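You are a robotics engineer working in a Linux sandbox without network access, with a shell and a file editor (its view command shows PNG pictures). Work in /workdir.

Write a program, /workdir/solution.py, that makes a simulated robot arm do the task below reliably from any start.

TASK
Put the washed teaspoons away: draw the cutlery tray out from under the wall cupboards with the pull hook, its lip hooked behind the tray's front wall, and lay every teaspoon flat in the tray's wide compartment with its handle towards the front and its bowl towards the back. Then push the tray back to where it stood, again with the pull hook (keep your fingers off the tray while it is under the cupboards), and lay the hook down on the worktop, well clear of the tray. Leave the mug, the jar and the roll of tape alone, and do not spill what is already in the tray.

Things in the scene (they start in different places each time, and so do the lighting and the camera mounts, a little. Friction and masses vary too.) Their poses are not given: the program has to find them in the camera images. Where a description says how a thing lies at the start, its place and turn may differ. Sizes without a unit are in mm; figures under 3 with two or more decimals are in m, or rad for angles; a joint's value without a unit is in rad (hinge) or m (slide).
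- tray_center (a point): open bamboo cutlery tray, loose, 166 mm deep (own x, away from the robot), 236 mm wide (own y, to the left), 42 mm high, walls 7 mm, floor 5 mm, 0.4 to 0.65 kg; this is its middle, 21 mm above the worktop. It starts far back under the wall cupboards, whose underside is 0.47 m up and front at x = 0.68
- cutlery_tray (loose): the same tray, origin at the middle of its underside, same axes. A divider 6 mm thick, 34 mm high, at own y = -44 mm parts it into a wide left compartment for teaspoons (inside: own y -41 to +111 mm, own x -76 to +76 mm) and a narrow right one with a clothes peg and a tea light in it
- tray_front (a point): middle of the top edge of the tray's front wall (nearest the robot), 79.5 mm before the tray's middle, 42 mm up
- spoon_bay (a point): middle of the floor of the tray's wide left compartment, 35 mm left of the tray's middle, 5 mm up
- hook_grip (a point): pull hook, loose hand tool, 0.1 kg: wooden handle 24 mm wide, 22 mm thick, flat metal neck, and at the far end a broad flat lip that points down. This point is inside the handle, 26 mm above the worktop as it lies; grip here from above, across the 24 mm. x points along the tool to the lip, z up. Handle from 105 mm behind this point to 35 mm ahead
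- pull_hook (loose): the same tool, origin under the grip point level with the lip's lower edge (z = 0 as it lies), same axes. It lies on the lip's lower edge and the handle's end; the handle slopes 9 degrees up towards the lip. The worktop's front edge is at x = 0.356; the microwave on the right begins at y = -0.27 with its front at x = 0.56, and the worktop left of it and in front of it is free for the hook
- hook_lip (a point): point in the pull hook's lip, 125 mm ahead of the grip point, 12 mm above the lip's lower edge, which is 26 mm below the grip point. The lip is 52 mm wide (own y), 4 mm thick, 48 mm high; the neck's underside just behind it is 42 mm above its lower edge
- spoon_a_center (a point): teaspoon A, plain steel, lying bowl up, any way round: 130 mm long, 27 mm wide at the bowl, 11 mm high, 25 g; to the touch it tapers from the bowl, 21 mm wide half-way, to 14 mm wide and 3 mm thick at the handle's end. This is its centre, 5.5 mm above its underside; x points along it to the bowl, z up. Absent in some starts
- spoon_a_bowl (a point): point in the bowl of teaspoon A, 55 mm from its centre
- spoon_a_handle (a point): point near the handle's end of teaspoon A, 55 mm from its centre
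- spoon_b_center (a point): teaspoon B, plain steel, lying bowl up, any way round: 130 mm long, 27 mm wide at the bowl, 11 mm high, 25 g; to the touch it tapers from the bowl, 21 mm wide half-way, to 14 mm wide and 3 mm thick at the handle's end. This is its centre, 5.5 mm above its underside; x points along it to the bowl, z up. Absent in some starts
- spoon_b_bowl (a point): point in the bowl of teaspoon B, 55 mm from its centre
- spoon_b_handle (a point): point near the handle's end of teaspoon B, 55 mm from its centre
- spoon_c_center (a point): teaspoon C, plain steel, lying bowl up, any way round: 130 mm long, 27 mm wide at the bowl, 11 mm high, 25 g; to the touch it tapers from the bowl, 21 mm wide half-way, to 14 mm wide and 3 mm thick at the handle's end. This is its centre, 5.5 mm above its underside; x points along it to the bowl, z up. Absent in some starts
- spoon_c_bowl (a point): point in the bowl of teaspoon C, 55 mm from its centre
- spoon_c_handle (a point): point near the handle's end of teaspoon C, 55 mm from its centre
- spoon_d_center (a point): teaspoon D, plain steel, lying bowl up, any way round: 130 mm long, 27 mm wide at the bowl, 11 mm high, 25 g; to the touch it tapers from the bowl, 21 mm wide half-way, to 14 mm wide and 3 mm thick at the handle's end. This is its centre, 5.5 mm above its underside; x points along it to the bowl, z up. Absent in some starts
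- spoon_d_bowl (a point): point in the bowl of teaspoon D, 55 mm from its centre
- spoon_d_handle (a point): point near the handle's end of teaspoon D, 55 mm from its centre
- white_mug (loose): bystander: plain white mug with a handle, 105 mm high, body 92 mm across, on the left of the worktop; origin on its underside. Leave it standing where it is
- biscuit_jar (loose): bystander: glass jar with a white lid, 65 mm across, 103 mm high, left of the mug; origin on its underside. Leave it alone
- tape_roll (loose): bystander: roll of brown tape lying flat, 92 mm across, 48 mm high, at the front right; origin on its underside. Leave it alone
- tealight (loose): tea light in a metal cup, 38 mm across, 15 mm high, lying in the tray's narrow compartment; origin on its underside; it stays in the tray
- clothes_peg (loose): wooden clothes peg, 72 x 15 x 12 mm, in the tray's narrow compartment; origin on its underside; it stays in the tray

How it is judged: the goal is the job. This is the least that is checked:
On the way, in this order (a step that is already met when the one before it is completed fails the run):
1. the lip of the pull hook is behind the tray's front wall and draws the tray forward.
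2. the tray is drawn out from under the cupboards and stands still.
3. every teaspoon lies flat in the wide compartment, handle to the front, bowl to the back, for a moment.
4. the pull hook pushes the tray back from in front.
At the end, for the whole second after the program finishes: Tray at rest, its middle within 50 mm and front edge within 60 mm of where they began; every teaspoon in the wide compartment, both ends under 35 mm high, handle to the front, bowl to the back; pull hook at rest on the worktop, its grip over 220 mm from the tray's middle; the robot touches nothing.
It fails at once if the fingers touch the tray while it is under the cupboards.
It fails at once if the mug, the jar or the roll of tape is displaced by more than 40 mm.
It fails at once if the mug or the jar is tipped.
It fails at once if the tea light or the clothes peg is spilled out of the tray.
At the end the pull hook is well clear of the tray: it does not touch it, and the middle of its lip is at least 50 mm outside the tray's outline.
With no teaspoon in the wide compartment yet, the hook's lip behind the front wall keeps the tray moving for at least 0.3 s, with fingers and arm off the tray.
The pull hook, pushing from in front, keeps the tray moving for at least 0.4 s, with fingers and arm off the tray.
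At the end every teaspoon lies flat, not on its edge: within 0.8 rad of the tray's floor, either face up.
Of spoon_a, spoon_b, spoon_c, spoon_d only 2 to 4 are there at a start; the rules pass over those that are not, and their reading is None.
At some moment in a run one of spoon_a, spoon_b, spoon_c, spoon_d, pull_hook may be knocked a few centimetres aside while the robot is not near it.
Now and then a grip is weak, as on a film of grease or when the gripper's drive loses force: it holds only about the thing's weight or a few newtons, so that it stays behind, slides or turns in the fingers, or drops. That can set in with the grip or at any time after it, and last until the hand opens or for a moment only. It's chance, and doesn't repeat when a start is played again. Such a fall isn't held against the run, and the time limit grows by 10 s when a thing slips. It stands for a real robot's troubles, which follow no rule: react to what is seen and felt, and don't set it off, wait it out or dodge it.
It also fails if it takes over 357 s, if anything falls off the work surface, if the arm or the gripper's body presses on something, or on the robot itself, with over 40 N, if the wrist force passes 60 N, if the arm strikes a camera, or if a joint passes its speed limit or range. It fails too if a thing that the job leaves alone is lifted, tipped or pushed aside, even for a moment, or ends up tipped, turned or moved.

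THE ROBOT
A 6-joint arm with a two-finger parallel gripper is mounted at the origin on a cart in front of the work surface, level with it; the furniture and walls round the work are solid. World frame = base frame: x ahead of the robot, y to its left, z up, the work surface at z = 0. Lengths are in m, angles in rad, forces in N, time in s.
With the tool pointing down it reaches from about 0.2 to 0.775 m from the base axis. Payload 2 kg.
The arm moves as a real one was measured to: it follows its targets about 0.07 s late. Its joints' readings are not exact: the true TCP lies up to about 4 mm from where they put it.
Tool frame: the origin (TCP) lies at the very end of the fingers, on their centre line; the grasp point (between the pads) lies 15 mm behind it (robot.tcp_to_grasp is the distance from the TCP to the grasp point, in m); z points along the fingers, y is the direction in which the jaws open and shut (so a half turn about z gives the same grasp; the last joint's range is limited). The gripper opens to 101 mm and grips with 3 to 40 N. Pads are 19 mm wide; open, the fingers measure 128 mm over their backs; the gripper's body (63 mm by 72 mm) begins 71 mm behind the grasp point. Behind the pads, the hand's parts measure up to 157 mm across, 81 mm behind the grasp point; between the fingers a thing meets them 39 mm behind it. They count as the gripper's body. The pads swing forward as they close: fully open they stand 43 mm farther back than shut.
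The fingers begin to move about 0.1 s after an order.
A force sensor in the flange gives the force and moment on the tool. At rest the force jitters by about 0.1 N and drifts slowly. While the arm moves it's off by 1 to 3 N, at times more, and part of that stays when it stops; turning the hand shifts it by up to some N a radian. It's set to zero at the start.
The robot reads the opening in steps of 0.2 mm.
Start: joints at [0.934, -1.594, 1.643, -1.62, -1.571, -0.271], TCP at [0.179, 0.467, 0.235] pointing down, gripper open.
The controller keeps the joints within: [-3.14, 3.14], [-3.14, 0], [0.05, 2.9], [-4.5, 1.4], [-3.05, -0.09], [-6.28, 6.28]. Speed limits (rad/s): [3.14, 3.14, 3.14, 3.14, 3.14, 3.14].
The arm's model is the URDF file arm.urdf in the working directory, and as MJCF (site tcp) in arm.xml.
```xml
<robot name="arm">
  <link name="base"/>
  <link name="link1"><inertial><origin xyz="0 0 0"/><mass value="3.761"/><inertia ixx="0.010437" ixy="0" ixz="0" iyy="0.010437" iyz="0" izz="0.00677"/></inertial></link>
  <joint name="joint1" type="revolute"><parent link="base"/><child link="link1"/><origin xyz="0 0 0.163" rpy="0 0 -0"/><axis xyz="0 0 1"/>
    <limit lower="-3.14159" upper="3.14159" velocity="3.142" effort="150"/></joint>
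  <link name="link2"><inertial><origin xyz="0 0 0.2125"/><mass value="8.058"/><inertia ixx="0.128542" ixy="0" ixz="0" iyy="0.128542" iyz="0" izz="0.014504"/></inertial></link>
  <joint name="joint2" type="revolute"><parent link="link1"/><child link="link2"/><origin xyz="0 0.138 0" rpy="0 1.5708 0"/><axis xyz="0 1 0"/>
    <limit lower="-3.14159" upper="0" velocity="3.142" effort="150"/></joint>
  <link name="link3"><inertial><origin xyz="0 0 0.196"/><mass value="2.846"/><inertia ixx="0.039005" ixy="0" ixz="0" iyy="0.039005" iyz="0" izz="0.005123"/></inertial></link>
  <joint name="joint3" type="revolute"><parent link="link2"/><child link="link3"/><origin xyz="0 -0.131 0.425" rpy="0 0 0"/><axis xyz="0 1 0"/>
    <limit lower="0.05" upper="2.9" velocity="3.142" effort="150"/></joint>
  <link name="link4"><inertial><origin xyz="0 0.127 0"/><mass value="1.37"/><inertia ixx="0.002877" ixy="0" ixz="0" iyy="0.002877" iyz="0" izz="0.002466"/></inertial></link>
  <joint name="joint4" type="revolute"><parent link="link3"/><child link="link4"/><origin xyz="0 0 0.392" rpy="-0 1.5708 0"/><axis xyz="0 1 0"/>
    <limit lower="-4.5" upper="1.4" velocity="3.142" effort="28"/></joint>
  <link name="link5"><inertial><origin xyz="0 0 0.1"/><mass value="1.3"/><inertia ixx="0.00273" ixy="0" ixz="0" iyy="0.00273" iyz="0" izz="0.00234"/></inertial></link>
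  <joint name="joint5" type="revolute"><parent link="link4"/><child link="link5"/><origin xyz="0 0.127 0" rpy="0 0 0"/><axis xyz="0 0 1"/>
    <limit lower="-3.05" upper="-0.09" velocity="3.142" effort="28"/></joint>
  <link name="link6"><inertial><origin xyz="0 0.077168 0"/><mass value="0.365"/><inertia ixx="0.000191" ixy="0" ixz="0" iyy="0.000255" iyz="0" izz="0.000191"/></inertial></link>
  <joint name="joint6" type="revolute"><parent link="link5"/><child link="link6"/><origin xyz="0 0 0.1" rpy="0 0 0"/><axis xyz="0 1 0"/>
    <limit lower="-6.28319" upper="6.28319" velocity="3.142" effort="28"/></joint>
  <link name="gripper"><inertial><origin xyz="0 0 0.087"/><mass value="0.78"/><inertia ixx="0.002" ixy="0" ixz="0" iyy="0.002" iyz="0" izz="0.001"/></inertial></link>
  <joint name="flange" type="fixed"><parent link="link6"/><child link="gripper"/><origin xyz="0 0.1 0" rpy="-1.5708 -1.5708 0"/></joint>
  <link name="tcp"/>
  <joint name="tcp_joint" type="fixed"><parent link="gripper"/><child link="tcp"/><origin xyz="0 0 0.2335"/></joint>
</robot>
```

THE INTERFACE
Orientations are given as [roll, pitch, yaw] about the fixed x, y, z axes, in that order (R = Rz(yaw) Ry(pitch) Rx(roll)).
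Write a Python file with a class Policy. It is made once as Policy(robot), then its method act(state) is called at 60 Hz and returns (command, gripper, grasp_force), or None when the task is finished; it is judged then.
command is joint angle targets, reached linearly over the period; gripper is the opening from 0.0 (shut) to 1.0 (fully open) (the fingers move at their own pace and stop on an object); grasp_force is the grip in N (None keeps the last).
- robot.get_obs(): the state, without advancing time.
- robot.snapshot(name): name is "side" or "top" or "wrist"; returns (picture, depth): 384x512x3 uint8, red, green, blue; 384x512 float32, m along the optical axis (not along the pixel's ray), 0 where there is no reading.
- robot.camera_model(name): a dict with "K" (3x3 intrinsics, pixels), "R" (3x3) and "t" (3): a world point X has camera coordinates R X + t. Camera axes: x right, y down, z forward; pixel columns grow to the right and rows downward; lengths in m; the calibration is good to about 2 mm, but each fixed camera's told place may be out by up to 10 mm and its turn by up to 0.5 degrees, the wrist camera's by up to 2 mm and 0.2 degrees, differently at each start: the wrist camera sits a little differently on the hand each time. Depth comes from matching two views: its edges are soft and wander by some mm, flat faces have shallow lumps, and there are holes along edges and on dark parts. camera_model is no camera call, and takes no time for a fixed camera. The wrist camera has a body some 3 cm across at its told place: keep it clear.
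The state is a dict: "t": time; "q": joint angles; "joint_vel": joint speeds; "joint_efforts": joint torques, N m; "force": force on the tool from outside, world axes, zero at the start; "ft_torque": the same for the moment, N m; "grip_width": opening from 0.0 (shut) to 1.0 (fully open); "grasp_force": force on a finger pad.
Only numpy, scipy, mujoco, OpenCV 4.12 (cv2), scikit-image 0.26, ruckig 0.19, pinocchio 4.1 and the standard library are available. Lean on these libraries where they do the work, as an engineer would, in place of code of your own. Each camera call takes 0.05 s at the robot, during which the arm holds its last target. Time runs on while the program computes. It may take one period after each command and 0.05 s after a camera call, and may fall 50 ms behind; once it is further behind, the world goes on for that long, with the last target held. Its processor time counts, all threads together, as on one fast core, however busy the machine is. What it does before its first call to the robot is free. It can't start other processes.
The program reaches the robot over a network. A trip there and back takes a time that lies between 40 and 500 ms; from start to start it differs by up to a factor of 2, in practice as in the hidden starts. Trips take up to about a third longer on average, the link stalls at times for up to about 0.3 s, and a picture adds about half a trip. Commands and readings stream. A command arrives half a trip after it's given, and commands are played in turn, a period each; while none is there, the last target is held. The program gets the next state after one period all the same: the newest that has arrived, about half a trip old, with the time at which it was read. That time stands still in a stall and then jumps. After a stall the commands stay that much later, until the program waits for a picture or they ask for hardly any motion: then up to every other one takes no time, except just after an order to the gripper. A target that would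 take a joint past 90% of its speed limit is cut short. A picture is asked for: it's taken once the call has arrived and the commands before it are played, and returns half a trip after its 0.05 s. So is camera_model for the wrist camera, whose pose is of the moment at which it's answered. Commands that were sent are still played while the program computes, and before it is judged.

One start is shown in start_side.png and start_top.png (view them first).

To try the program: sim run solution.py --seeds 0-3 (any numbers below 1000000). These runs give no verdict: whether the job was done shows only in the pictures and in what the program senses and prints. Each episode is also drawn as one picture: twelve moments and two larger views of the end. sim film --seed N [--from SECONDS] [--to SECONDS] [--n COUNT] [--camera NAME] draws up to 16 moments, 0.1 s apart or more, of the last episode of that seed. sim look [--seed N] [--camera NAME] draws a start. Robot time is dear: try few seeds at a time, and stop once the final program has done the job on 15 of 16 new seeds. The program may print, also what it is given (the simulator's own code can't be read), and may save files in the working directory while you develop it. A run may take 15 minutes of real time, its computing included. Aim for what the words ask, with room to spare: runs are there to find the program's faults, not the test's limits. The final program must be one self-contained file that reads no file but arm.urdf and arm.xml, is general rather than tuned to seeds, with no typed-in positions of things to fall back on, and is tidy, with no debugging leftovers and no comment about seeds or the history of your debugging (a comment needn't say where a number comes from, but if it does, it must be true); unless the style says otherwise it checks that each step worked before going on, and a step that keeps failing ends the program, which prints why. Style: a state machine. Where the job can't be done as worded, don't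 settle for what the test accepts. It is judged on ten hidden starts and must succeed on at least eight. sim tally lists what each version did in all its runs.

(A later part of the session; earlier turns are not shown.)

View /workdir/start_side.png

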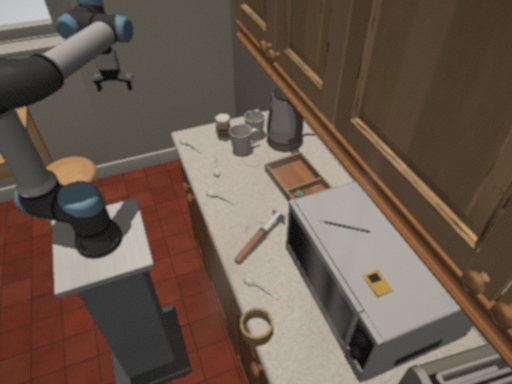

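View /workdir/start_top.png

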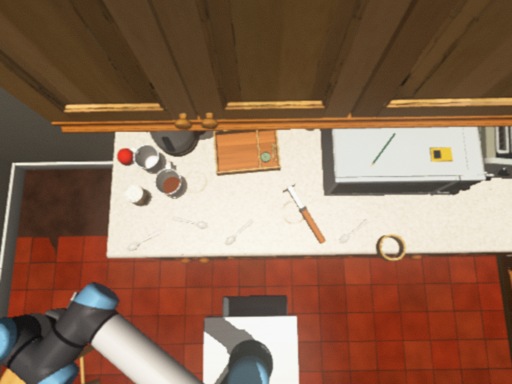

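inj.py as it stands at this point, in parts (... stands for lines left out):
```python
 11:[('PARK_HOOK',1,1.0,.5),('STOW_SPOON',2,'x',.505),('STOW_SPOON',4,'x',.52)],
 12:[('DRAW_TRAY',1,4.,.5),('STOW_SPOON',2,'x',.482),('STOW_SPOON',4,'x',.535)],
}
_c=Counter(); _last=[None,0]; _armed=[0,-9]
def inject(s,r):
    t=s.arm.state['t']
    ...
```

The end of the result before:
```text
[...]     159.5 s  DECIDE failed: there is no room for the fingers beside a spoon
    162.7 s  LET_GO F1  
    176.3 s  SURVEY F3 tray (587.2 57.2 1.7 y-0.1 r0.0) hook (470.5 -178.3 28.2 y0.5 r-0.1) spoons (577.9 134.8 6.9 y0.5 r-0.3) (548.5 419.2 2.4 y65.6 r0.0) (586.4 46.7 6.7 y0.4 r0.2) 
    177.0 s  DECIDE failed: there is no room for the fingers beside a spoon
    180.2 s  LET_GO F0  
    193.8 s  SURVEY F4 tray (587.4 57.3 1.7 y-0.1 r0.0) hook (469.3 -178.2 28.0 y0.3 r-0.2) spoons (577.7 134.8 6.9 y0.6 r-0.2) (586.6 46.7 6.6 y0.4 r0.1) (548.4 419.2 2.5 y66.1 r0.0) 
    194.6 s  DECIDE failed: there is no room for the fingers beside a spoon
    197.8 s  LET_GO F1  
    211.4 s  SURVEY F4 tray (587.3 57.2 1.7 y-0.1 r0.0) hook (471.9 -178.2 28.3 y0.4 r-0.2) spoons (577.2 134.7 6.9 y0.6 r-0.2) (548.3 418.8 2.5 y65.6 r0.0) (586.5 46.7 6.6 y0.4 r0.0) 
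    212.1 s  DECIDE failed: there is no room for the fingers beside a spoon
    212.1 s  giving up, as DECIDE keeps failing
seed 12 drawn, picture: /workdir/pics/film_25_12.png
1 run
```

```bash
cd /workdir; python - <<'E'
from off import *
a=load(11);b=load(12)
sheet([o for o in a if 137<o['t']<141 or 152<o['t']<157][:4]+[b[0],b[1],b[6],b[7]]+[o for o in b if 127<o['t']<141 and o['tool'][1,3]>.2]+[load(7)[-1]] if load(7) else [o for o in a if (137<o['t']<151 and o['tool'][1,3]<-.2) or 152<o['t']<157][:4]+[b[0],b[6],b[7]]+[o for o in b if 127<o['t']<141 and o['tool'][1,3]>.2])
m=cv2.imread('m.png'); r=[]
for o,y0 in((b[-1],.65),([o for o in a if 152<o['t']<157][0],-.15)):
    I=np.zeros((700,1024,3),np.uint8); F=o['fx']; F=F[F[:,2]<.3]; F=np.vstack([F]+[to_world(s,SPOON_SHAPE) for s in o['sp']]); F=F[np.argsort(F[:,2])]
    C=cv2.applyColorMap(np.clip(F[:,2]/.12*255,0,255).astype(np.uint8),2)[:,0]
    for p,c in zip(F,C): cv2.circle(I,(int((y0-p[1])*2000),int((.75-p[0])*2000)),2,c.tolist(),-1)
    r.append(I)
cv2.imwrite('m.png',np.vstack([m,np.hstack(r)]))
E
```

View /workdir/m.png

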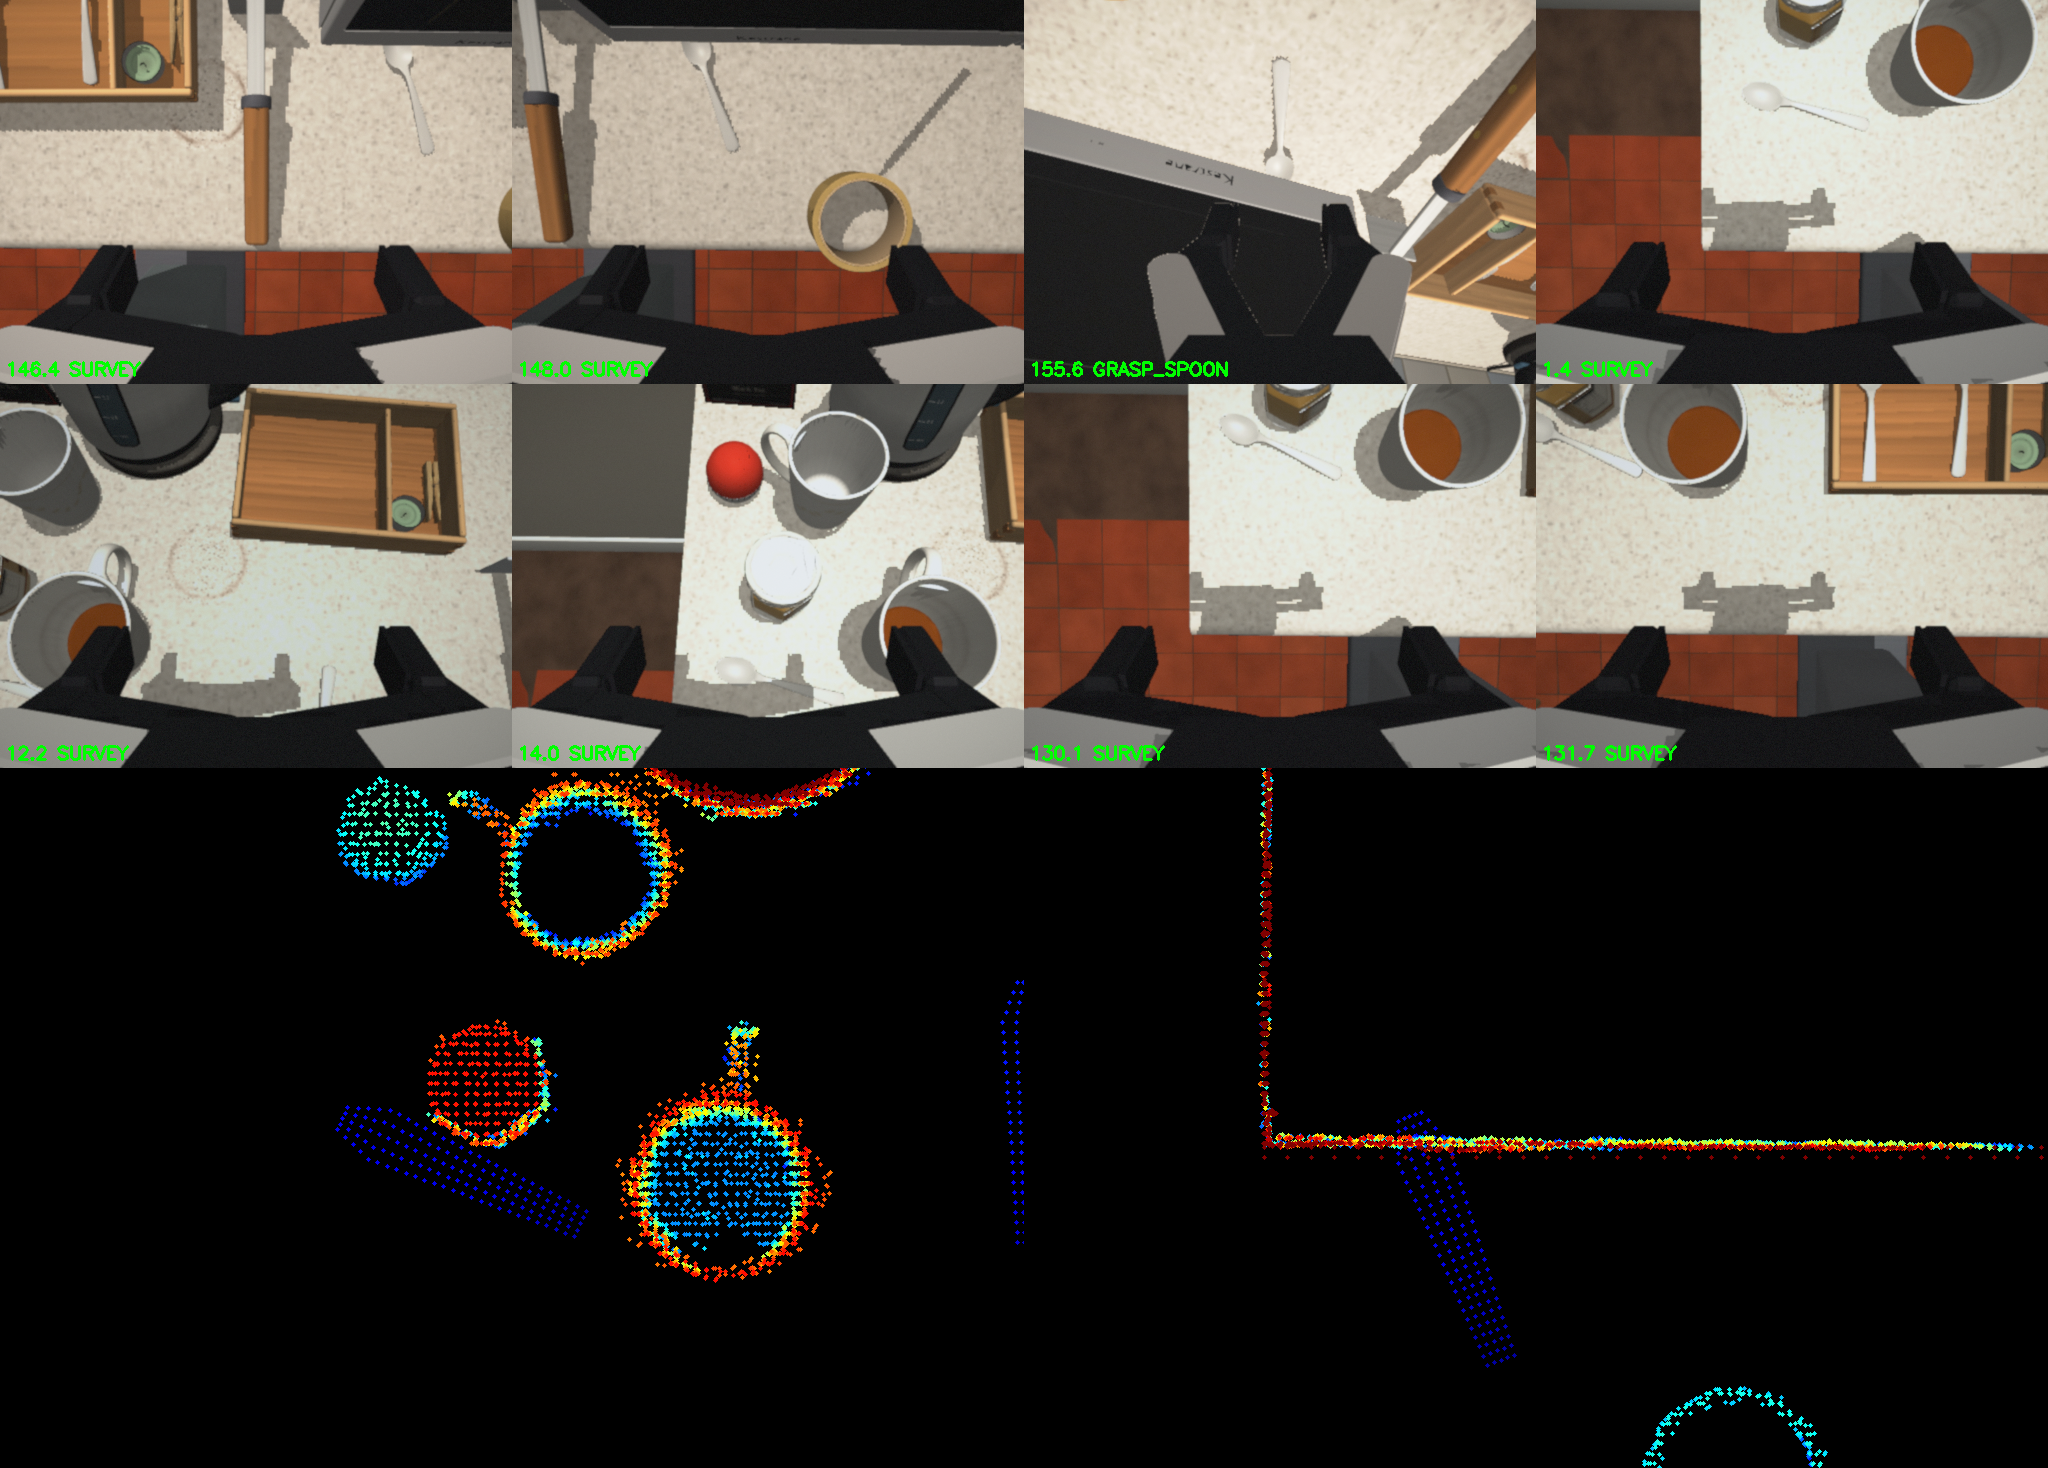

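```bash
cd /workdir; python - <<'E'
from ed import edit
edit(
"    DECIDE -> SURVEY -> DECIDE ","    DECIDE -> DRAG_SPOON -> DECIDE                            (no room for the fingers beside it)\n    DECIDE -> SURVEY -> DECIDE ",
"    STOW_SPOON = auto()\n","    DRAG_SPOON = auto()\n    STOW_SPOON = auto()\n",
"0.058, 0.019, 0.013 ","0.058, 0.019, 0.008 ",
"FORCE_LIMIT, TOUCH_FORCE = 22.0, 2.5","FORCE_LIMIT, TOUCH_FORCE, DRAG_FORCE = 22.0, 2.5, 6.0",
"SPOON_CARRY_Z = 0.062","SPOON_CARRY_Z, DRAG_LENGTH = 0.062, 0.055",
"cv2.boundingRect(grid)","cv2.boundingRect(np.uint8(grid >= 1))",
"TRAY_SHAPE, HOOK_SHAPE, SPOON_SHAPE = tray_shape(), hook_shape(), spoon_shape()\n",'''TRAY_SHAPE, HOOK_SHAPE, SPOON_SHAPE = tray_shape(), hook_shape(), spoon_shape()


def under_microwave(points):
    """Which points are hidden by the microwave, which has a gap under it."""
    return (points[..., 0] > MICROWAVE_X - 0.008) & (points[..., 1] < MICROWAVE_Y + 0.008)
''',
("def refine_spoon","def fit_held_spoon"),'''def refine_spoon(points, spoon):
    """Centre a matched spoon on its points, and find how high and how steeply it lies.

    One that stands high or is partly hidden must look like a spoon from the side too, or else
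    None is returned.
    """
    ends = np.array([[-SPOON_HALF_LENGTH, 0, 0], [SPOON_HALF_LENGTH, 0, 0]])
    in_sight = ~under_microwave(to_world(spoon, ends))
    for _ in range(3):
        local = to_local(spoon, points)
        local = local[in_spoon(local[:, 0], local[:, 1], 0.004)]
        if len(local) < 100 or not in_sight.any():
            return None
        slope, offset = np.polyfit(local[:, 0], local[:, 1], 1)
        shift = (np.percentile(local[:, 0], [0.3, 99.7]) - ends[:, 0])[in_sight].mean()
        spoon = spoon @ pose(np.clip(shift, -0.001, 0.001), offset, yaw=np.arctan(slope))
    x, z = side_profile(local, 0.06)
    if len(x) < 16:
        return None
    slope, offset, misfit = fit_line(x, z - spoon_top(x))
    if not in_sight.all() and (misfit > 0.0015 or z.max() < 0.008):
        return None
    if np.percentile(z, 90) < SPOON_HEIGHT + 0.002:
        return spoon
    if z.max() > 0.025 and (len(x) < 29 or misfit > 0.003):
        return None
    return spoon @ pose(z=max(offset, 0.0), rise=np.arctan(slope))


def find_spoons(scan, tray, hook, bystanders):
    """Match the spoon's outline to whatever is raised, not wooden and not otherwise known."""
    points = scan.points[~scan.wooden & (scan.points[:, 2] < 0.075)]
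    points = points[(bystanders[cells_of(points)] == 0) & ~under_microwave(points)]
    points = points[box_distance(to_local(hook, points)[:, :2], (0.01, 0), (0.12, 0.02)) > 0]
    in_tray = box_distance(to_local(tray, points)[:, :2], 0, TRAY_HALF) < 0.03
    points = points[in_tray | (points[:, 0] < CUPBOARD_X + 0.05)]
    hidden = under_microwave(GRID_ORIGIN + CELL * np.dstack(np.indices(GRID_SHAPE)))
    samples = block((-0.065, -0.014, 0), (0.065, 0.014, 0), CELL)
    parts = spoon_parts(samples[:, 0], samples[:, 1])
    beside_neck = box_distance(np.abs(samples[:, :2]), (0, 0.007), (0.016, 0.0025)) < 0
    yaws = np.linspace(-np.pi, np.pi, 72, endpoint=False)
    spoons = []
    for match in match_template(plan_view(points) + 0.6 * hidden, spoon_template, 0.076, yaws, 0.45):
        outline = to_world(match, samples)
        if not on_grid(outline).all():
            continue
        covered = (plan_view(points) + 0.6 * hidden)[cells_of(outline)]
        bowl, handle = (covered[part].mean() for part in parts)
        if min(bowl, handle) < 0.35 or bowl + handle < 1.15:
            continue
        spoon = refine_spoon(points, match)
        if spoon is None or (spoon[2, 3] > 0.02 and covered[beside_neck].mean() > 0.35):
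            continue
        spoons.append(scan.grounded(spoon))
        local = to_local(spoon, points)
        points = points[~in_spoon(local[:, 0], local[:, 1], 0.001)]
    return spoons


''',
("    def touch_down","    def view"),'''    def touch_down(self, depth):
        """Creep down until the finger tips touch, and stay where they did."""
        yield from self.settle()
        yield from self.wait(0.3)
        self.tare()
        start = self.tool
        for drop in np.arange(0, depth, CREEP / RATE):
            self.target = self.inverse(raised(start, -drop), self.target)
            yield
            if self.force[2] > TOUCH_FORCE:
                for self.target in np.linspace(self.target, self.state["q"], 6):
                    yield
                for _ in range(RATE):
                    yield
                return
        raise Setback("the finger tips met nothing")

    def drag(self, shift):
        """Move sideways, keeping the finger tips lightly pressed on what is under them."""
        start, height = self.tool, 0.0
        for share in np.sin(np.linspace(0, np.pi / 2, 4 * RATE)) ** 2:
            height += np.clip(0.00005 * (self.force[2] - DRAG_FORCE), -CREEP, CREEP) / RATE
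            self.target = self.inverse(pose(*(share * shift), height) @ start, self.target)
            yield from self.tick()

''',
"""        error = (yield from self.arm.touch_down(0.015)) - expected[2, 3]
""","""        yield from self.arm.touch_down(0.015)
        error = self.arm.tool[2, 3] - expected[2, 3]
""",
("    def plan_hook_grasp","    def free_place"),'''    def plan_drag(self, spoon):
        """Where to press the shut fingers on a spoon, leaning the way that it is to be dragged."""
        obstacles, presses = self.obstacles(but=spoon), []
        if self.is_on_tray(spoon):
            return None
        for heading in yaw_of(spoon) + np.radians([45, 70, 90, 110, 135, -45, -70, -90, -110, -135]):
            away = -DRAG_LENGTH * np.array([np.cos(heading), np.sin(heading)])
            way = [pose(*(share * away)) @ spoon for share in (0, 0.3, 0.6, 1)]
            room = room_at(way, SPOON_SHAPE, obstacles, 0.05)
            outline = to_world(way[-1], SPOON_SHAPE)
            if (room[1:].min() < room[0] - 0.002 or room[-1] < room[0] + 0.012
                    or outline[:, 0].min() < WORKTOP_EDGE_X or way[-1][1, 3] > SEARCH_Y + 0.04):
                continue
            for x, lean, flipped in product((SPOON_BALANCE_X, -0.015, 0.035), (0.4, 0.65), (False, True)):
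                top = to_world(spoon, np.array([x, 0, SPOON_HEIGHT]))
                edge_x, edge_z = PAD_HALF_WIDTH * np.cos(lean), PAD_HALF_WIDTH * np.sin(lean)
                inset = 0.006 if x > 0.02 else 0.001
                tool = pose(*top, heading) @ tool_pose(edge_x - inset, 0, edge_z, lean, flipped)
                cost = 30 * abs(x - SPOON_BALANCE_X) + lean + flipped - 60 * room[-1]
                presses.append(Grasp(cost, tool, 0.0, False))
        return best_grasp(presses, obstacles) if presses else None

    def plan_hook_grasp(self):
        """A deep grasp is preferred: a hook that slips down then stays between the pads."""
        grasps = []
        for shift, lean, opening, extra_depth in product(
                (0, -0.012, 0.012, -0.024, -0.036, -0.05), (HOOK_LEAN, 0.45),
                (HOOK_OPENING, 0.036), (0.005, -0.002)):
            tool = (self.hook @ tool_pose(shift, 0, HOOK_SLOPE * shift, lean)
                    @ pose(z=self.tcp_to_grasp + extra_depth))
            cost = 60 * abs(shift) + 3 * lean + 60 * (HOOK_OPENING - opening) - 100 * extra_depth
            grasps.append(Grasp(cost, self.over_worktop(tool), opening, abs(shift) < 0.02))
        return best_grasp(grasps, np.vstack([self.solids(), *self.spoon_points()]))

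''',
'''to a pose, fingers clear of the worktop."""
        return no_lower_than(goal @ np.linalg.inv(self.in_hand), self.tray[2, 3] + 0.004)''','''to a pose."""
        return self.over_worktop(goal @ np.linalg.inv(self.in_hand))''',
"    def tool_for(",'''    def over_worktop(self, tool):
        """A tool pose, raised if need be to keep the finger tips off the worktop."""
        return no_lower_than(tool, self.tray[2, 3] + 0.002 + PAD_HALF_WIDTH * abs(tool[2, 0]))

    def tool_for(''',
"        if slide > most_slide or","        if slide > most_slide or change[2, 3] < -0.006 or",
"    def check_held_hook(self):","    def check_held_hook(self, most_slide=0.012, most_turn=0.1):",
"self.held)[1], 0.012, 0.1)","self.held)[1], most_slide, most_turn)",
"or to just above it, and check the hold.","or to just above it.",
"""            yield from self.carry(waypoint)
        yield from self.check_held_hook()
""","""            yield from self.carry(waypoint)
""",
"        yield from self.bring_hook(goal)\n","        yield from self.bring_hook(goal)\n        yield from self.check_held_hook()\n",
"""        self.arm.grip_force = LIGHT_GRIP
        yield from self.carry(raised(place, 0.002)""","""        yield from self.check_held_hook(np.inf, np.inf)
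        self.arm.grip_force = LIGHT_GRIP
        yield from self.carry(raised(place, 0.002)""",
"        yield from self.arm.move(tool, SLIDE)\n        yield from self.release(0.042)","        self.arm.grip_force = LIGHT_GRIP\n        yield from self.arm.move(tool, SLIDE)\n        yield from self.release(0.042)",
("        far_ys = np","        scans = []"),"        views += [tool_pose(0.55, y, 0.2, 0.7) for y in np.linspace(MICROWAVE_Y + 0.15, SEARCH_Y, 3)]\n        if self.arm.tool[1, 3] < 0:\n            views = views[4::-1] + views[:4:-1]\n",
"        if self.arm.tool[1, 3] < 0:\n            views.reverse()\n","",
('''        """Go for the nearest spoon''',"        if self.job is not State.PARK_HOOK and"),'''        """Go for the nearest spoon that can be grasped, or else make room around one."""
        for plan, state in ((self.plan_spoon_grasp, State.GRASP_SPOON), (self.plan_drag, State.DRAG_SPOON)):
            for spoon in sorted(spoons, key=lambda spoon: apart(spoon, self.tray)):
                if plan(spoon) is not None:
                    self.spoon, self.job = spoon, job
                    return state
''',
("    def grasp_spoon","    def stow_spoon"),'''    def grasp_spoon(self):
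        grasp = yield from self.aim_at_spoon(self.plan_spoon_grasp)
        if grasp is None:
            return State.DECIDE
        yield from self.reach(grasp)
        self.surveyed = False
        yield from self.arm.grip(SPOON_FORCE, 0.008, 0.03)
        self.in_hand = np.linalg.inv(grasp.tool) @ self.spoon
        self.spoons = [other for other in self.spoons if other is not self.spoon]
        outline = to_world(self.spoon, SPOON_SHAPE)
        if under_microwave(outline).any():
            slide_out = pose(MICROWAVE_X - 0.015 - outline[:, 0].max(), 0, 0.001)
            yield from self.arm.move(slide_out @ grasp.tool, SLIDE)
        return self.job if grasp.handy else State.SET_SPOON_ASIDE

    def drag_spoon(self):
        """Press lightly on a spoon that lies against something, and slide it into the open."""
        press = yield from self.aim_at_spoon(self.plan_drag)
        if press is None:
            return State.DECIDE
        away = -DRAG_LENGTH * press.tool[:2, 2] / np.linalg.norm(press.tool[:2, 2])
        yield from self.reach(press._replace(tool=raised(press.tool, 0.004)))
        yield from self.arm.touch_down(0.012)
        yield from self.arm.drag(away)
        yield from self.arm.move(backed_off(self.arm.tool), GENTLE)
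        self.arm.opening = SPOON_OPENING
        yield from self.arm.move(viewpoint(pose(*away) @ press.tool))
        if apart((yield from self.look_for_spoon(self.spoon)), self.spoon) < 0.01:
            raise Setback("the spoon did not come along")
        return State.DECIDE

''',
"    def look_for_hook(self):",'''    def aim_at_spoon(self, plan):
        """Plan for the chosen spoon and look from close by, until the two agree."""
        grasp = plan(self.spoon)
        for _ in range(3):
            self.arm.opening = grasp.opening or SPOON_OPENING
            yield from self.arm.travel(viewpoint(grasp.tool))
            expected = self.spoon
            self.spoon = yield from self.look_for_spoon(expected)
            grasp = plan(self.spoon)
            if grasp is None or (apart(self.spoon, expected) < 0.012
                                 and abs(turn_between(self.arm.tool, grasp.tool)) < 0.5):
                return grasp
        raise Setback("the spoon is seen in a different place each time")

    def look_for_hook(self):''',
"SPOON_BALANCE_X, SPOON_LEAN, SPOON_FORCE = 0.008, 0.15, 14.0","SPOON_BALANCE_X, SPOON_LEAN, SPOON_OPENING, SPOON_FORCE = 0.008, 0.15, 0.042, 14.0",
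"(0.042, 0.033)","(SPOON_OPENING, 0.033)","(0.042 - opening)","(SPOON_OPENING - opening)","self.release(0.042)","self.release(SPOON_OPENING)",
)
edit(("FAULTS={","_c=Counter"),"""FAULTS={
 7:[('PUSH_TRAY',1,3.5,.5)],
 10:[('PUSH_TRAY',1,4.5,.5)],
}
SLOTS={7:{1:pose(-.06,.02,.04),3:pose(0,-.03,.04,1.2)},10:{1:pose(0,-.03,.04,.7),3:pose(0,.025,.04,.6)}}
_fs=Policy.free_slot; _n=[0]
def fs(s):
    _n[0]+=1; return _fs(s)@SLOTS.get(SEED,{}).get(_n[0],np.eye(4))
Policy.free_slot=fs
""",f='inj.py')
E
INJ=inj.py ./go.sh 7 10 11 12
```

```text
seed 7: ran (213.61 s, 6.42 s of it while the program computed)
  peaks (forces smoothed over 0.04 s; joint_speed as a share of its limit): {'wrist_N': 15.57, 'joint_speed': 0.62}
  printed:
     18.8 s  SURVEY F7 tray (773.7 4.3 2.6 y-4.2 r0.0) hook (529.0 -146.4 29.2 y13.0 r-0.2) spoons (471.8 -363.9 1.9 y10.5 r0.0) (507.0 401.8 2.9 y-158.1 r0.0) (434.0 156.2 2.0 y67.9 r0.0) (451.2 3.4 1.8 y-15.2 r0.0) 
     32.5 s  FEEL_WORKTOP F8 1.2 
     37.4 s  GRASP_SPOON F6 w=21.3 f=12.5 (8.0 -0.0 0.9 y-0.0 r8.6) 
     44.0 s  SET_SPOON_ASIDE F3  
     46.6 s  INSPECT_LANE F4  
     50.8 s  GRASP_HOOK F4 w=23.5 f=25.1 (4.2 0.0 -19.6 y0.0 r12.0) 
     63.9 s  DRAW_TRAY F3  [2.5 0.5 r-0.2] [-0.5 -0.0 r-0.0] [-0.5 -0.1 r-0.0] [-0.5 -0.1 r0.0] [-0.5 -0.1 r-0.0] [2.5 0.4 r0.0]
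     71.4 s  PARK_HOOK F4 (472.1 -184.5 28.3 y-0.2 r-0.2) [-0.5 -0.1 r-0.0]
     73.8 s  INSPECT_TRAY F3 tray (589.6 11.3 1.3 y-0.2 r0.0) in:  n=4 
     79.7 s  GRASP_SPOON F6 w=21.5 f=12.4 (8.0 0.0 0.9 y0.0 r8.6) 
     86.3 s  STOW_SPOON F4  [-0.7 -0.1 r1.1] [0.1 -0.1 r-0.2]
     88.8 s  INSPECT_TRAY F3 tray (589.5 11.2 1.3 y-0.1 r0.0) in: (-8.7 11.1 5.0 y-1.6 r0.0) n=4 
     94.1 s  GRASP_SPOON F7 w=21.5 f=12.5 (8.0 0.0 0.9 y0.0 r8.6) 
    100.8 s  STOW_SPOON F5  [-0.7 -0.3 r0.6] [0.5 0.1 r0.2]
    103.6 s  INSPECT_TRAY F3 tray (589.6 11.1 1.3 y-0.1 r0.0) in: (-8.5 11.2 5.0 y-1.6 r-0.0) (1.1 77.9 5.3 y0.3 r-0.3) n=4 
    109.5 s  GRASP_SPOON F3 w=20.4 f=13.1 (8.0 0.0 3.2 y0.0 r22.9) 
    116.6 s  STOW_SPOON F3  [-1.3 0.2 r-0.0] [0.2 0.1 r0.1]
    121.5 s  INSPECT_TRAY F3 tray (589.5 11.3 1.3 y-0.1 r0.0) in: (-8.5 11.1 5.0 y-1.6 r-0.1) (-7.5 52.0 5.0 y-5.1 r-0.1) (1.4 76.8 5.1 y2.7 r-0.1) n=4 
    127.2 s  GRASP_SPOON F6 w=22.2 f=12.5 (8.0 0.0 0.9 y-180.0 r-8.6) 
    136.4 s  STOW_SPOON F6  [-5.6 -0.2 r0.6] [-0.4 -0.1 r0.0]
    143.9 s  INSPECT_TRAY F5 tray (589.5 11.3 1.3 y-0.1 r0.0) in: (-8.8 11.4 5.1 y0.4 r-0.1) (-7.6 51.9 5.1 y-5.2 r-0.0) (1.0 76.8 5.0 y2.6 r-0.1) (-0.1 -12.1 4.8 y-2.6 r-0.2) n=4 
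    163.1 s  SURVEY F4 tray (589.5 11.2 1.4 y-0.1 r0.0) hook (470.5 -183.7 28.1 y0.3 r-0.1) spoons (589.3 -0.4 6.1 y-0.9 r0.1) (581.4 23.1 6.2 y2.3 r-0.1) (582.1 63.3 6.2 y-4.9 r-0.2) (589.9 87.9 6.3 y2.9 r-0.1) 
    167.9 s  GRASP_HOOK F3 w=23.5 f=25.1 (4.2 0.0 -19.6 y-0.0 r12.0) 
    172.8 s  PUSH_TRAY failed: it slid 21 mm and turned 6 degrees in the fingers
    180.1 s  PARK_HOOK F17 (471.1 -184.6 27.9 y0.3 r-0.1) [-0.5 0.2 r0.0] [-3.5 -20.4 r5.5] [2.5 0.0 r-0.8]
    182.5 s  INSPECT_TRAY F3 tray (589.6 11.3 1.3 y-0.1 r0.0) in: (-8.9 11.4 5.1 y0.5 r-0.0) (-7.7 51.9 5.1 y-5.1 r-0.2) (1.4 76.7 5.0 y2.7 r-0.2) (-0.1 -12.1 4.8 y-2.5 r0.1) n=4 
    187.1 s  GRASP_HOOK F3 w=23.5 f=25.0 (4.2 -0.0 -19.6 y-0.0 r12.0) 
    199.4 s  PUSH_TRAY F3  [2.5 0.7 r-0.1] [-0.5 -0.1 r0.1] [-0.5 -0.1 r-0.0] [-0.5 -0.1 r0.0] [-0.5 -0.1 r0.0]
    205.7 s  PARK_HOOK F3 (471.7 -184.5 28.4 y0.2 r-0.1) [2.5 0.4 r-0.0]
    209.1 s  INSPECT_TRAY F3 tray (774.1 4.0 1.6 y-4.1 r0.0) in: (1.3 -11.1 4.7 y-1.4 r-0.2) (-3.1 51.9 5.1 y-4.9 r-0.9) (3.0 77.1 5.2 y2.7 r-0.2) (-3.2 12.4 5.0 y1.9 r-0.8) n=4 
    212.2 s  finished: 4 of 4 spoons seen in the tray, which is 0 mm from where it stood
    212.2 s  INSPECT_HOOK F3  
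seed 7 drawn, picture: /workdir/pics/film_27_7.png
1 run
seed 10: ran (203.93 s, 7.1 s of it while the program computed)
  peaks (forces smoothed over 0.04 s; joint_speed as a share of its limit): {'wrist_N': 44.13, 'joint_speed': 0.62}
  printed:
     18.4 s  SURVEY F6 tray (775.1 -43.9 -0.1 y-5.2 r0.0) hook (490.6 -141.5 26.3 y17.2 r-0.2) spoons (440.7 398.7 0.1 y-179.8 r0.0) (489.4 -371.7 -1.0 y22.1 r0.0) (482.9 -34.9 -1.2 y-46.4 r0.0) 
     30.0 s  FEEL_WORKTOP F7 -1.4 
     36.1 s  GRASP_SPOON F4 w=21.5 f=12.6 (8.0 -0.0 0.9 y0.0 r8.6) 
     43.8 s  SET_SPOON_ASIDE F4  
     46.0 s  INSPECT_LANE F3  
     50.0 s  GRASP_HOOK F4 w=23.5 f=25.1 (4.2 0.0 -19.6 y-0.0 r12.0) 
     62.5 s  DRAW_TRAY F4  [-0.5 0.8 r0.2] [-0.5 -0.1 r-0.0] [-0.5 -0.1 r0.0] [-0.5 -0.0 r-0.1] [2.5 0.3 r0.0] [-0.5 -0.0 r-0.0]
     69.6 s  PARK_HOOK F16 (472.8 -203.8 28.3 y-0.0 r-0.1) [-0.5 -0.1 r0.0]
     71.7 s  INSPECT_TRAY F2 tray (587.5 -35.0 0.9 y-0.1 r0.0) in:  n=3 
     77.2 s  GRASP_SPOON F6 w=21.5 f=12.7 (8.0 0.0 0.9 y-0.0 r8.6) 
     83.5 s  STOW_SPOON F5  [-1.6 0.5 r0.8] [0.1 0.1 r0.3]
     86.3 s  INSPECT_TRAY F2 tray (587.6 -35.0 0.9 y-0.2 r0.0) in: (-6.1 7.2 4.9 y-0.1 r-0.1) n=3 
     93.5 s  GRASP_SPOON F4 w=21.9 f=12.3 (8.0 -0.0 0.9 y-180.0 r-8.6) 
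    101.0 s  STOW_SPOON F8  [-2.2 0.1 r0.5] [-0.2 0.2 r0.3]
    108.6 s  INSPECT_TRAY F4 tray (587.6 -35.1 0.9 y-0.2 r0.0) in: (-5.7 7.2 4.9 y-0.1 r-0.2) (-0.5 79.5 5.3 y-0.1 r-0.4) n=3 
    117.6 s  GRASP_SPOON F5 w=21.5 f=12.9 (8.0 0.0 0.9 y-0.0 r8.6) 
    127.6 s  STOW_SPOON F5  [-2.7 0.3 r0.6] [-0.1 -0.0 r-0.2]
    130.0 s  INSPECT_TRAY F3 tray (587.6 -35.1 0.9 y-0.2 r0.0) in: (-0.5 79.1 5.5 y-0.3 r-0.1) (-6.3 6.7 5.0 y1.6 r-0.2) (9.7 34.2 5.3 y5.5 r-0.0) n=3 
    145.0 s  SURVEY F3 tray (587.6 -35.3 0.9 y-0.2 r0.0) hook (472.7 -203.1 27.7 y0.4 r-0.1) spoons (586.4 43.7 5.9 y0.3 r-0.1) (597.1 -1.2 5.7 y5.9 r-0.2) (581.1 -28.8 5.5 y1.9 r0.1) 
    149.7 s  GRASP_HOOK F5 w=23.5 f=25.1 (4.2 -0.0 -19.6 y-0.0 r12.0) 
    156.3 s  PUSH_TRAY failed: the hand ran into something
    159.3 s  PARK_HOOK failed: it slid 20 mm and turned 4 degrees in the fingers
    160.1 s  LET_GO F2  [-0.5 0.8 r0.3] [-0.5 -0.0 r-0.1] [-11.0 -17.2 r4.3]
    174.4 s  SURVEY F3 tray (597.0 -36.2 0.9 y-0.8 r0.0) hook (463.8 -198.2 27.6 y3.5 r-0.1) spoons (596.5 42.8 5.9 y-0.5 r-0.0) (590.7 -29.5 5.6 y1.3 r0.1) (607.0 -2.1 5.6 y5.2 r-0.4) 
    179.2 s  GRASP_HOOK F3 w=23.5 f=25.0 (4.2 -0.0 -19.6 y-0.0 r12.0) 
    190.1 s  PUSH_TRAY F4  [-0.5 -0.6 r-2.7] [-0.5 0.0 r-0.0] [-0.5 -0.0 r0.1] [2.5 0.3 r-0.0] [-0.5 -0.1 r-0.0]
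    196.0 s  PARK_HOOK F4 (472.8 -203.3 28.2 y0.0 r-0.2) [-0.5 -0.1 r-0.0]
    199.4 s  INSPECT_TRAY F4 tray (773.6 -43.8 0.9 y-5.0 r0.0) in: (0.3 79.5 5.6 y-0.3 r-0.1) (10.8 34.6 5.5 y5.5 r-0.1) (-2.5 6.9 5.1 y1.6 r-0.7) n=3 
    202.4 s  finished: 3 of 3 spoons seen in the tray, which is 1 mm from where it stood
    202.4 s  INSPECT_HOOK F3  
seed 10 drawn, picture: /workdir/pics/film_29_10.png
1 run
seed 11: ran (188.56 s, 7.26 s of it while the program computed)
  peaks (forces smoothed over 0.04 s; joint_speed as a share of its limit): {'wrist_N': 6.55, 'joint_speed': 0.63}
  printed:
     18.9 s  SURVEY F4 tray (722.4 -42.7 0.3 y-7.1 r0.0) hook (481.6 -212.8 27.6 y17.6 r-0.2) spoons (470.1 -376.7 -0.0 y19.8 r0.0) (428.0 66.1 -0.4 y59.7 r0.0) (440.6 244.9 0.0 y39.2 r0.0) (521.6 377.8 0.4 y127.9 r0.0) 
     31.0 s  FEEL_WORKTOP F8 -0.6 
     34.0 s  INSPECT_LANE F3  
     38.2 s  GRASP_HOOK F4 w=23.5 f=25.2 (4.2 0.0 -19.6 y-0.0 r12.0) 
     50.0 s  DRAW_TRAY F3  [-0.5 0.6 r0.1] [-0.5 -0.1 r0.0] [-0.5 -0.1 r0.0] [2.5 0.4 r-0.1] [-0.5 -0.1 r-0.0]
     57.5 s  PARK_HOOK F6 (473.6 -211.2 28.1 y0.2 r-0.2) [-0.5 -0.1 r0.0]
     59.8 s  INSPECT_TRAY F2 tray (587.8 -33.5 0.9 y0.1 r0.0) in:  n=4 
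     65.2 s  GRASP_SPOON F5 w=21.5 f=12.5 (8.0 -0.0 0.9 y-0.0 r8.6) 
     71.6 s  STOW_SPOON F4  [-2.0 0.1 r0.5] [0.1 0.0 r0.0]
     74.4 s  INSPECT_TRAY F3 tray (587.7 -33.4 0.9 y0.1 r0.0) in: (0.8 -12.5 4.9 y-0.6 r-0.2) n=4 
     79.1 s  GRASP_SPOON F5 w=21.3 f=12.3 (8.0 0.0 0.9 y0.0 r8.6) 
     85.6 s  STOW_SPOON F4  [-0.7 0.2 r0.4] [0.2 0.1 r0.2]
     88.5 s  INSPECT_TRAY F3 tray (587.6 -33.6 0.9 y0.1 r0.0) in: (0.8 -12.4 5.0 y-0.6 r0.0) (1.6 76.3 5.0 y-0.1 r-0.0) n=4 
     98.5 s  GRASP_SPOON F5 w=18.4 f=12.0 (-4.0 -0.0 3.2 y180.0 r-22.9) 
    105.7 s  STOW_SPOON F3  [-0.6 -0.3 r-1.0] [0.1 0.5 r0.8]
    113.3 s  INSPECT_TRAY F5 tray (587.6 -33.4 0.9 y0.2 r0.0) in: (2.1 76.2 5.1 y-0.2 r-0.2) (-2.7 17.1 4.9 y-0.6 r-0.1) (0.8 -12.4 5.0 y-0.7 r-0.2) n=4 
    119.7 s  GRASP_SPOON F5 w=21.5 f=13.0 (8.0 -0.0 3.2 y0.0 r-22.9) 
    128.4 s  SET_SPOON_ASIDE F5  
    132.4 s  GRASP_SPOON F6 w=21.3 f=12.4 (8.0 0.0 0.9 y0.0 r8.6) 
    141.8 s  STOW_SPOON F6  [-1.5 0.1 r0.2] [0.0 0.0 r0.0]
    144.5 s  INSPECT_TRAY F2 tray (587.6 -33.6 0.9 y0.1 r0.0) in: (0.9 -12.2 5.0 y-0.3 r-0.1) (1.7 76.1 5.0 y-0.4 r0.2) (-2.5 17.6 4.9 y-0.0 r-0.1) (1.1 47.6 5.1 y-0.8 r-0.2) n=4 
    160.7 s  SURVEY F5 tray (587.4 -33.6 0.9 y0.1 r0.0) hook (471.5 -210.6 27.8 y0.6 r-0.2) spoons (587.6 -45.6 5.3 y-0.0 r0.0) (587.7 42.1 5.5 y0.4 r0.2) (587.2 13.5 5.4 y-0.2 r0.0) (584.1 -16.5 5.5 y0.3 r0.2) 
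    165.9 s  GRASP_HOOK F4 w=23.5 f=25.2 (4.2 -0.0 -19.6 y0.0 r12.0) 
    176.0 s  PUSH_TRAY F3  [-0.5 0.6 r0.1] [-0.5 -0.1 r0.0] [-0.5 -0.0 r-0.1] [-0.5 -0.1 r0.1]
    182.2 s  PARK_HOOK F7 (470.7 -211.4 27.9 y0.5 r-0.1) [2.5 0.4 r-0.0]
    184.9 s  INSPECT_TRAY F3 tray (723.3 -43.0 0.7 y-6.8 r0.0) in: (3.8 76.6 5.3 y-0.4 r-0.2) (2.5 -11.7 4.7 y-0.4 r-0.4) (-1.2 18.0 5.1 y-0.1 r-0.3) (2.4 48.1 5.2 y-0.8 r-0.3) n=4 
    187.0 s  finished: 4 of 4 spoons seen in the tray, which is 1 mm from where it stood
    187.0 s  INSPECT_HOOK F3  
seed 11 drawn, picture: /workdir/pics/film_30_11.png
1 run
seed 12: ran (220.36 s, 7.52 s of it while the program computed)
  peaks (forces smoothed over 0.04 s; joint_speed as a share of its limit): {'wrist_N': 8.9, 'joint_speed': 0.6}
  printed:
     18.5 s  SURVEY F3 tray (729.2 50.6 3.6 y-4.9 r0.0) hook (495.6 -118.2 30.2 y-0.5 r-0.2) spoons (408.5 -356.0 2.3 y-84.6 r0.0) (455.9 86.6 2.1 y169.3 r0.0) (503.9 407.0 4.0 y74.7 r0.0) 
     32.9 s  FEEL_WORKTOP F10 1.9 
     39.4 s  GRASP_SPOON F9 w=21.7 f=12.4 (8.0 -0.0 0.9 y-0.0 r8.6) 
     46.1 s  SET_SPOON_ASIDE F7  
     48.5 s  INSPECT_LANE F3  
     52.8 s  GRASP_HOOK F6 w=23.7 f=10.7 (4.2 -0.0 -19.6 y0.0 r12.0) 
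     53.7 s  DRAW_TRAY failed: it slid 19 mm and turned 0 degrees in the fingers
     54.1 s  PARK_HOOK failed: it slipped out of the fingers
     55.2 s  LET_GO F2  [-0.5 -18.8 r0.2]
     71.4 s  SURVEY F6 tray (730.2 50.6 2.1 y-5.0 r0.0) hook (496.6 -118.0 28.8 y-0.3 r-0.2) spoons (409.1 -356.0 0.4 y-84.5 r0.0) (547.9 419.9 2.4 y66.4 r0.0) (426.1 180.6 1.1 y90.6 r0.0) 
     73.8 s  INSPECT_LANE F2  
     78.2 s  GRASP_HOOK F3 w=23.5 f=25.0 (4.2 -0.0 -19.6 y0.0 r12.0) 
     90.0 s  DRAW_TRAY F3  [-0.5 0.2 r0.0] [-0.5 -0.1 r0.1] [2.5 0.3 r-0.0] [-0.5 -0.0 r-0.0] [-0.5 -0.0 r0.0]
     98.0 s  PARK_HOOK F3 (472.5 -179.5 28.4 y-0.1 r-0.2) [-0.5 -0.1 r-0.1]
    100.8 s  INSPECT_TRAY F6 tray (587.8 56.8 1.5 y-0.1 r0.0) in:  n=3 
    106.5 s  GRASP_SPOON F6 w=21.7 f=12.7 (8.0 -0.0 0.9 y-0.0 r8.6) 
    113.4 s  STOW_SPOON F4  [-0.6 -0.1 r0.7] [-0.3 -0.0 r0.2]
    116.3 s  INSPECT_TRAY F3 tray (588.0 56.6 1.5 y-0.2 r0.0) in: (-0.4 -10.5 4.8 y-0.1 r-0.0) n=3 
    122.2 s  GRASP_SPOON F4 w=21.5 f=12.7 (8.0 -0.0 0.9 y-0.0 r8.6) 
    130.0 s  STOW_SPOON F4  [-0.1 -0.2 r0.8] [0.1 0.1 r0.2]
    132.8 s  INSPECT_TRAY F3 tray (587.8 56.8 1.5 y-0.2 r0.0) in: (0.3 -10.6 4.7 y-0.1 r0.0) (0.9 77.6 5.2 y0.1 r-0.0) n=3 
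    152.4 s  DRAG_SPOON F4  
    159.7 s  GRASP_SPOON F5 w=24.6 f=12.6 (34.0 -0.0 0.9 y-0.0 r8.6) 
    167.6 s  STOW_SPOON F4  [-0.2 -1.0 r0.6] [0.9 0.1 r0.0]
    170.6 s  INSPECT_TRAY F3 tray (588.0 56.7 1.5 y-0.2 r0.0) in: (-0.5 -10.5 4.8 y-0.2 r-0.1) (0.3 33.0 5.2 y1.0 r-0.0) (0.6 77.8 5.2 y0.0 r0.0) n=3 
    189.8 s  SURVEY F4 tray (587.7 56.7 1.6 y-0.2 r0.0) hook (472.1 -178.3 28.1 y0.5 r-0.1) spoons (587.4 46.4 6.3 y0.5 r0.1) (588.0 90.0 6.5 y1.5 r-0.0) (588.7 134.4 6.6 y0.8 r-0.0) 
    194.7 s  GRASP_HOOK F4 w=23.5 f=25.0 (4.2 0.0 -19.6 y-0.0 r12.0) 
    205.7 s  PUSH_TRAY F3  [2.5 0.6 r0.0] [-0.5 -0.1 r0.0] [-0.5 -0.1 r0.0] [-0.5 -0.1 r0.0]
    212.4 s  PARK_HOOK F3 (474.9 -179.7 28.6 y0.0 r-0.2) [-0.5 -0.0 r-0.0]
    215.8 s  INSPECT_TRAY F2 tray (728.8 50.4 2.0 y-4.9 r0.0) in: (1.6 -10.2 4.9 y0.0 r-0.2) (2.2 33.4 5.1 y1.1 r-0.3) (2.2 78.1 5.8 y0.3 r0.0) n=3 
    218.9 s  finished: 3 of 3 spoons seen in the tray, which is 0 mm from where it stood
    218.9 s  INSPECT_HOOK F2  
seed 12 drawn, picture: /workdir/pics/film_28_12.png
1 run
```

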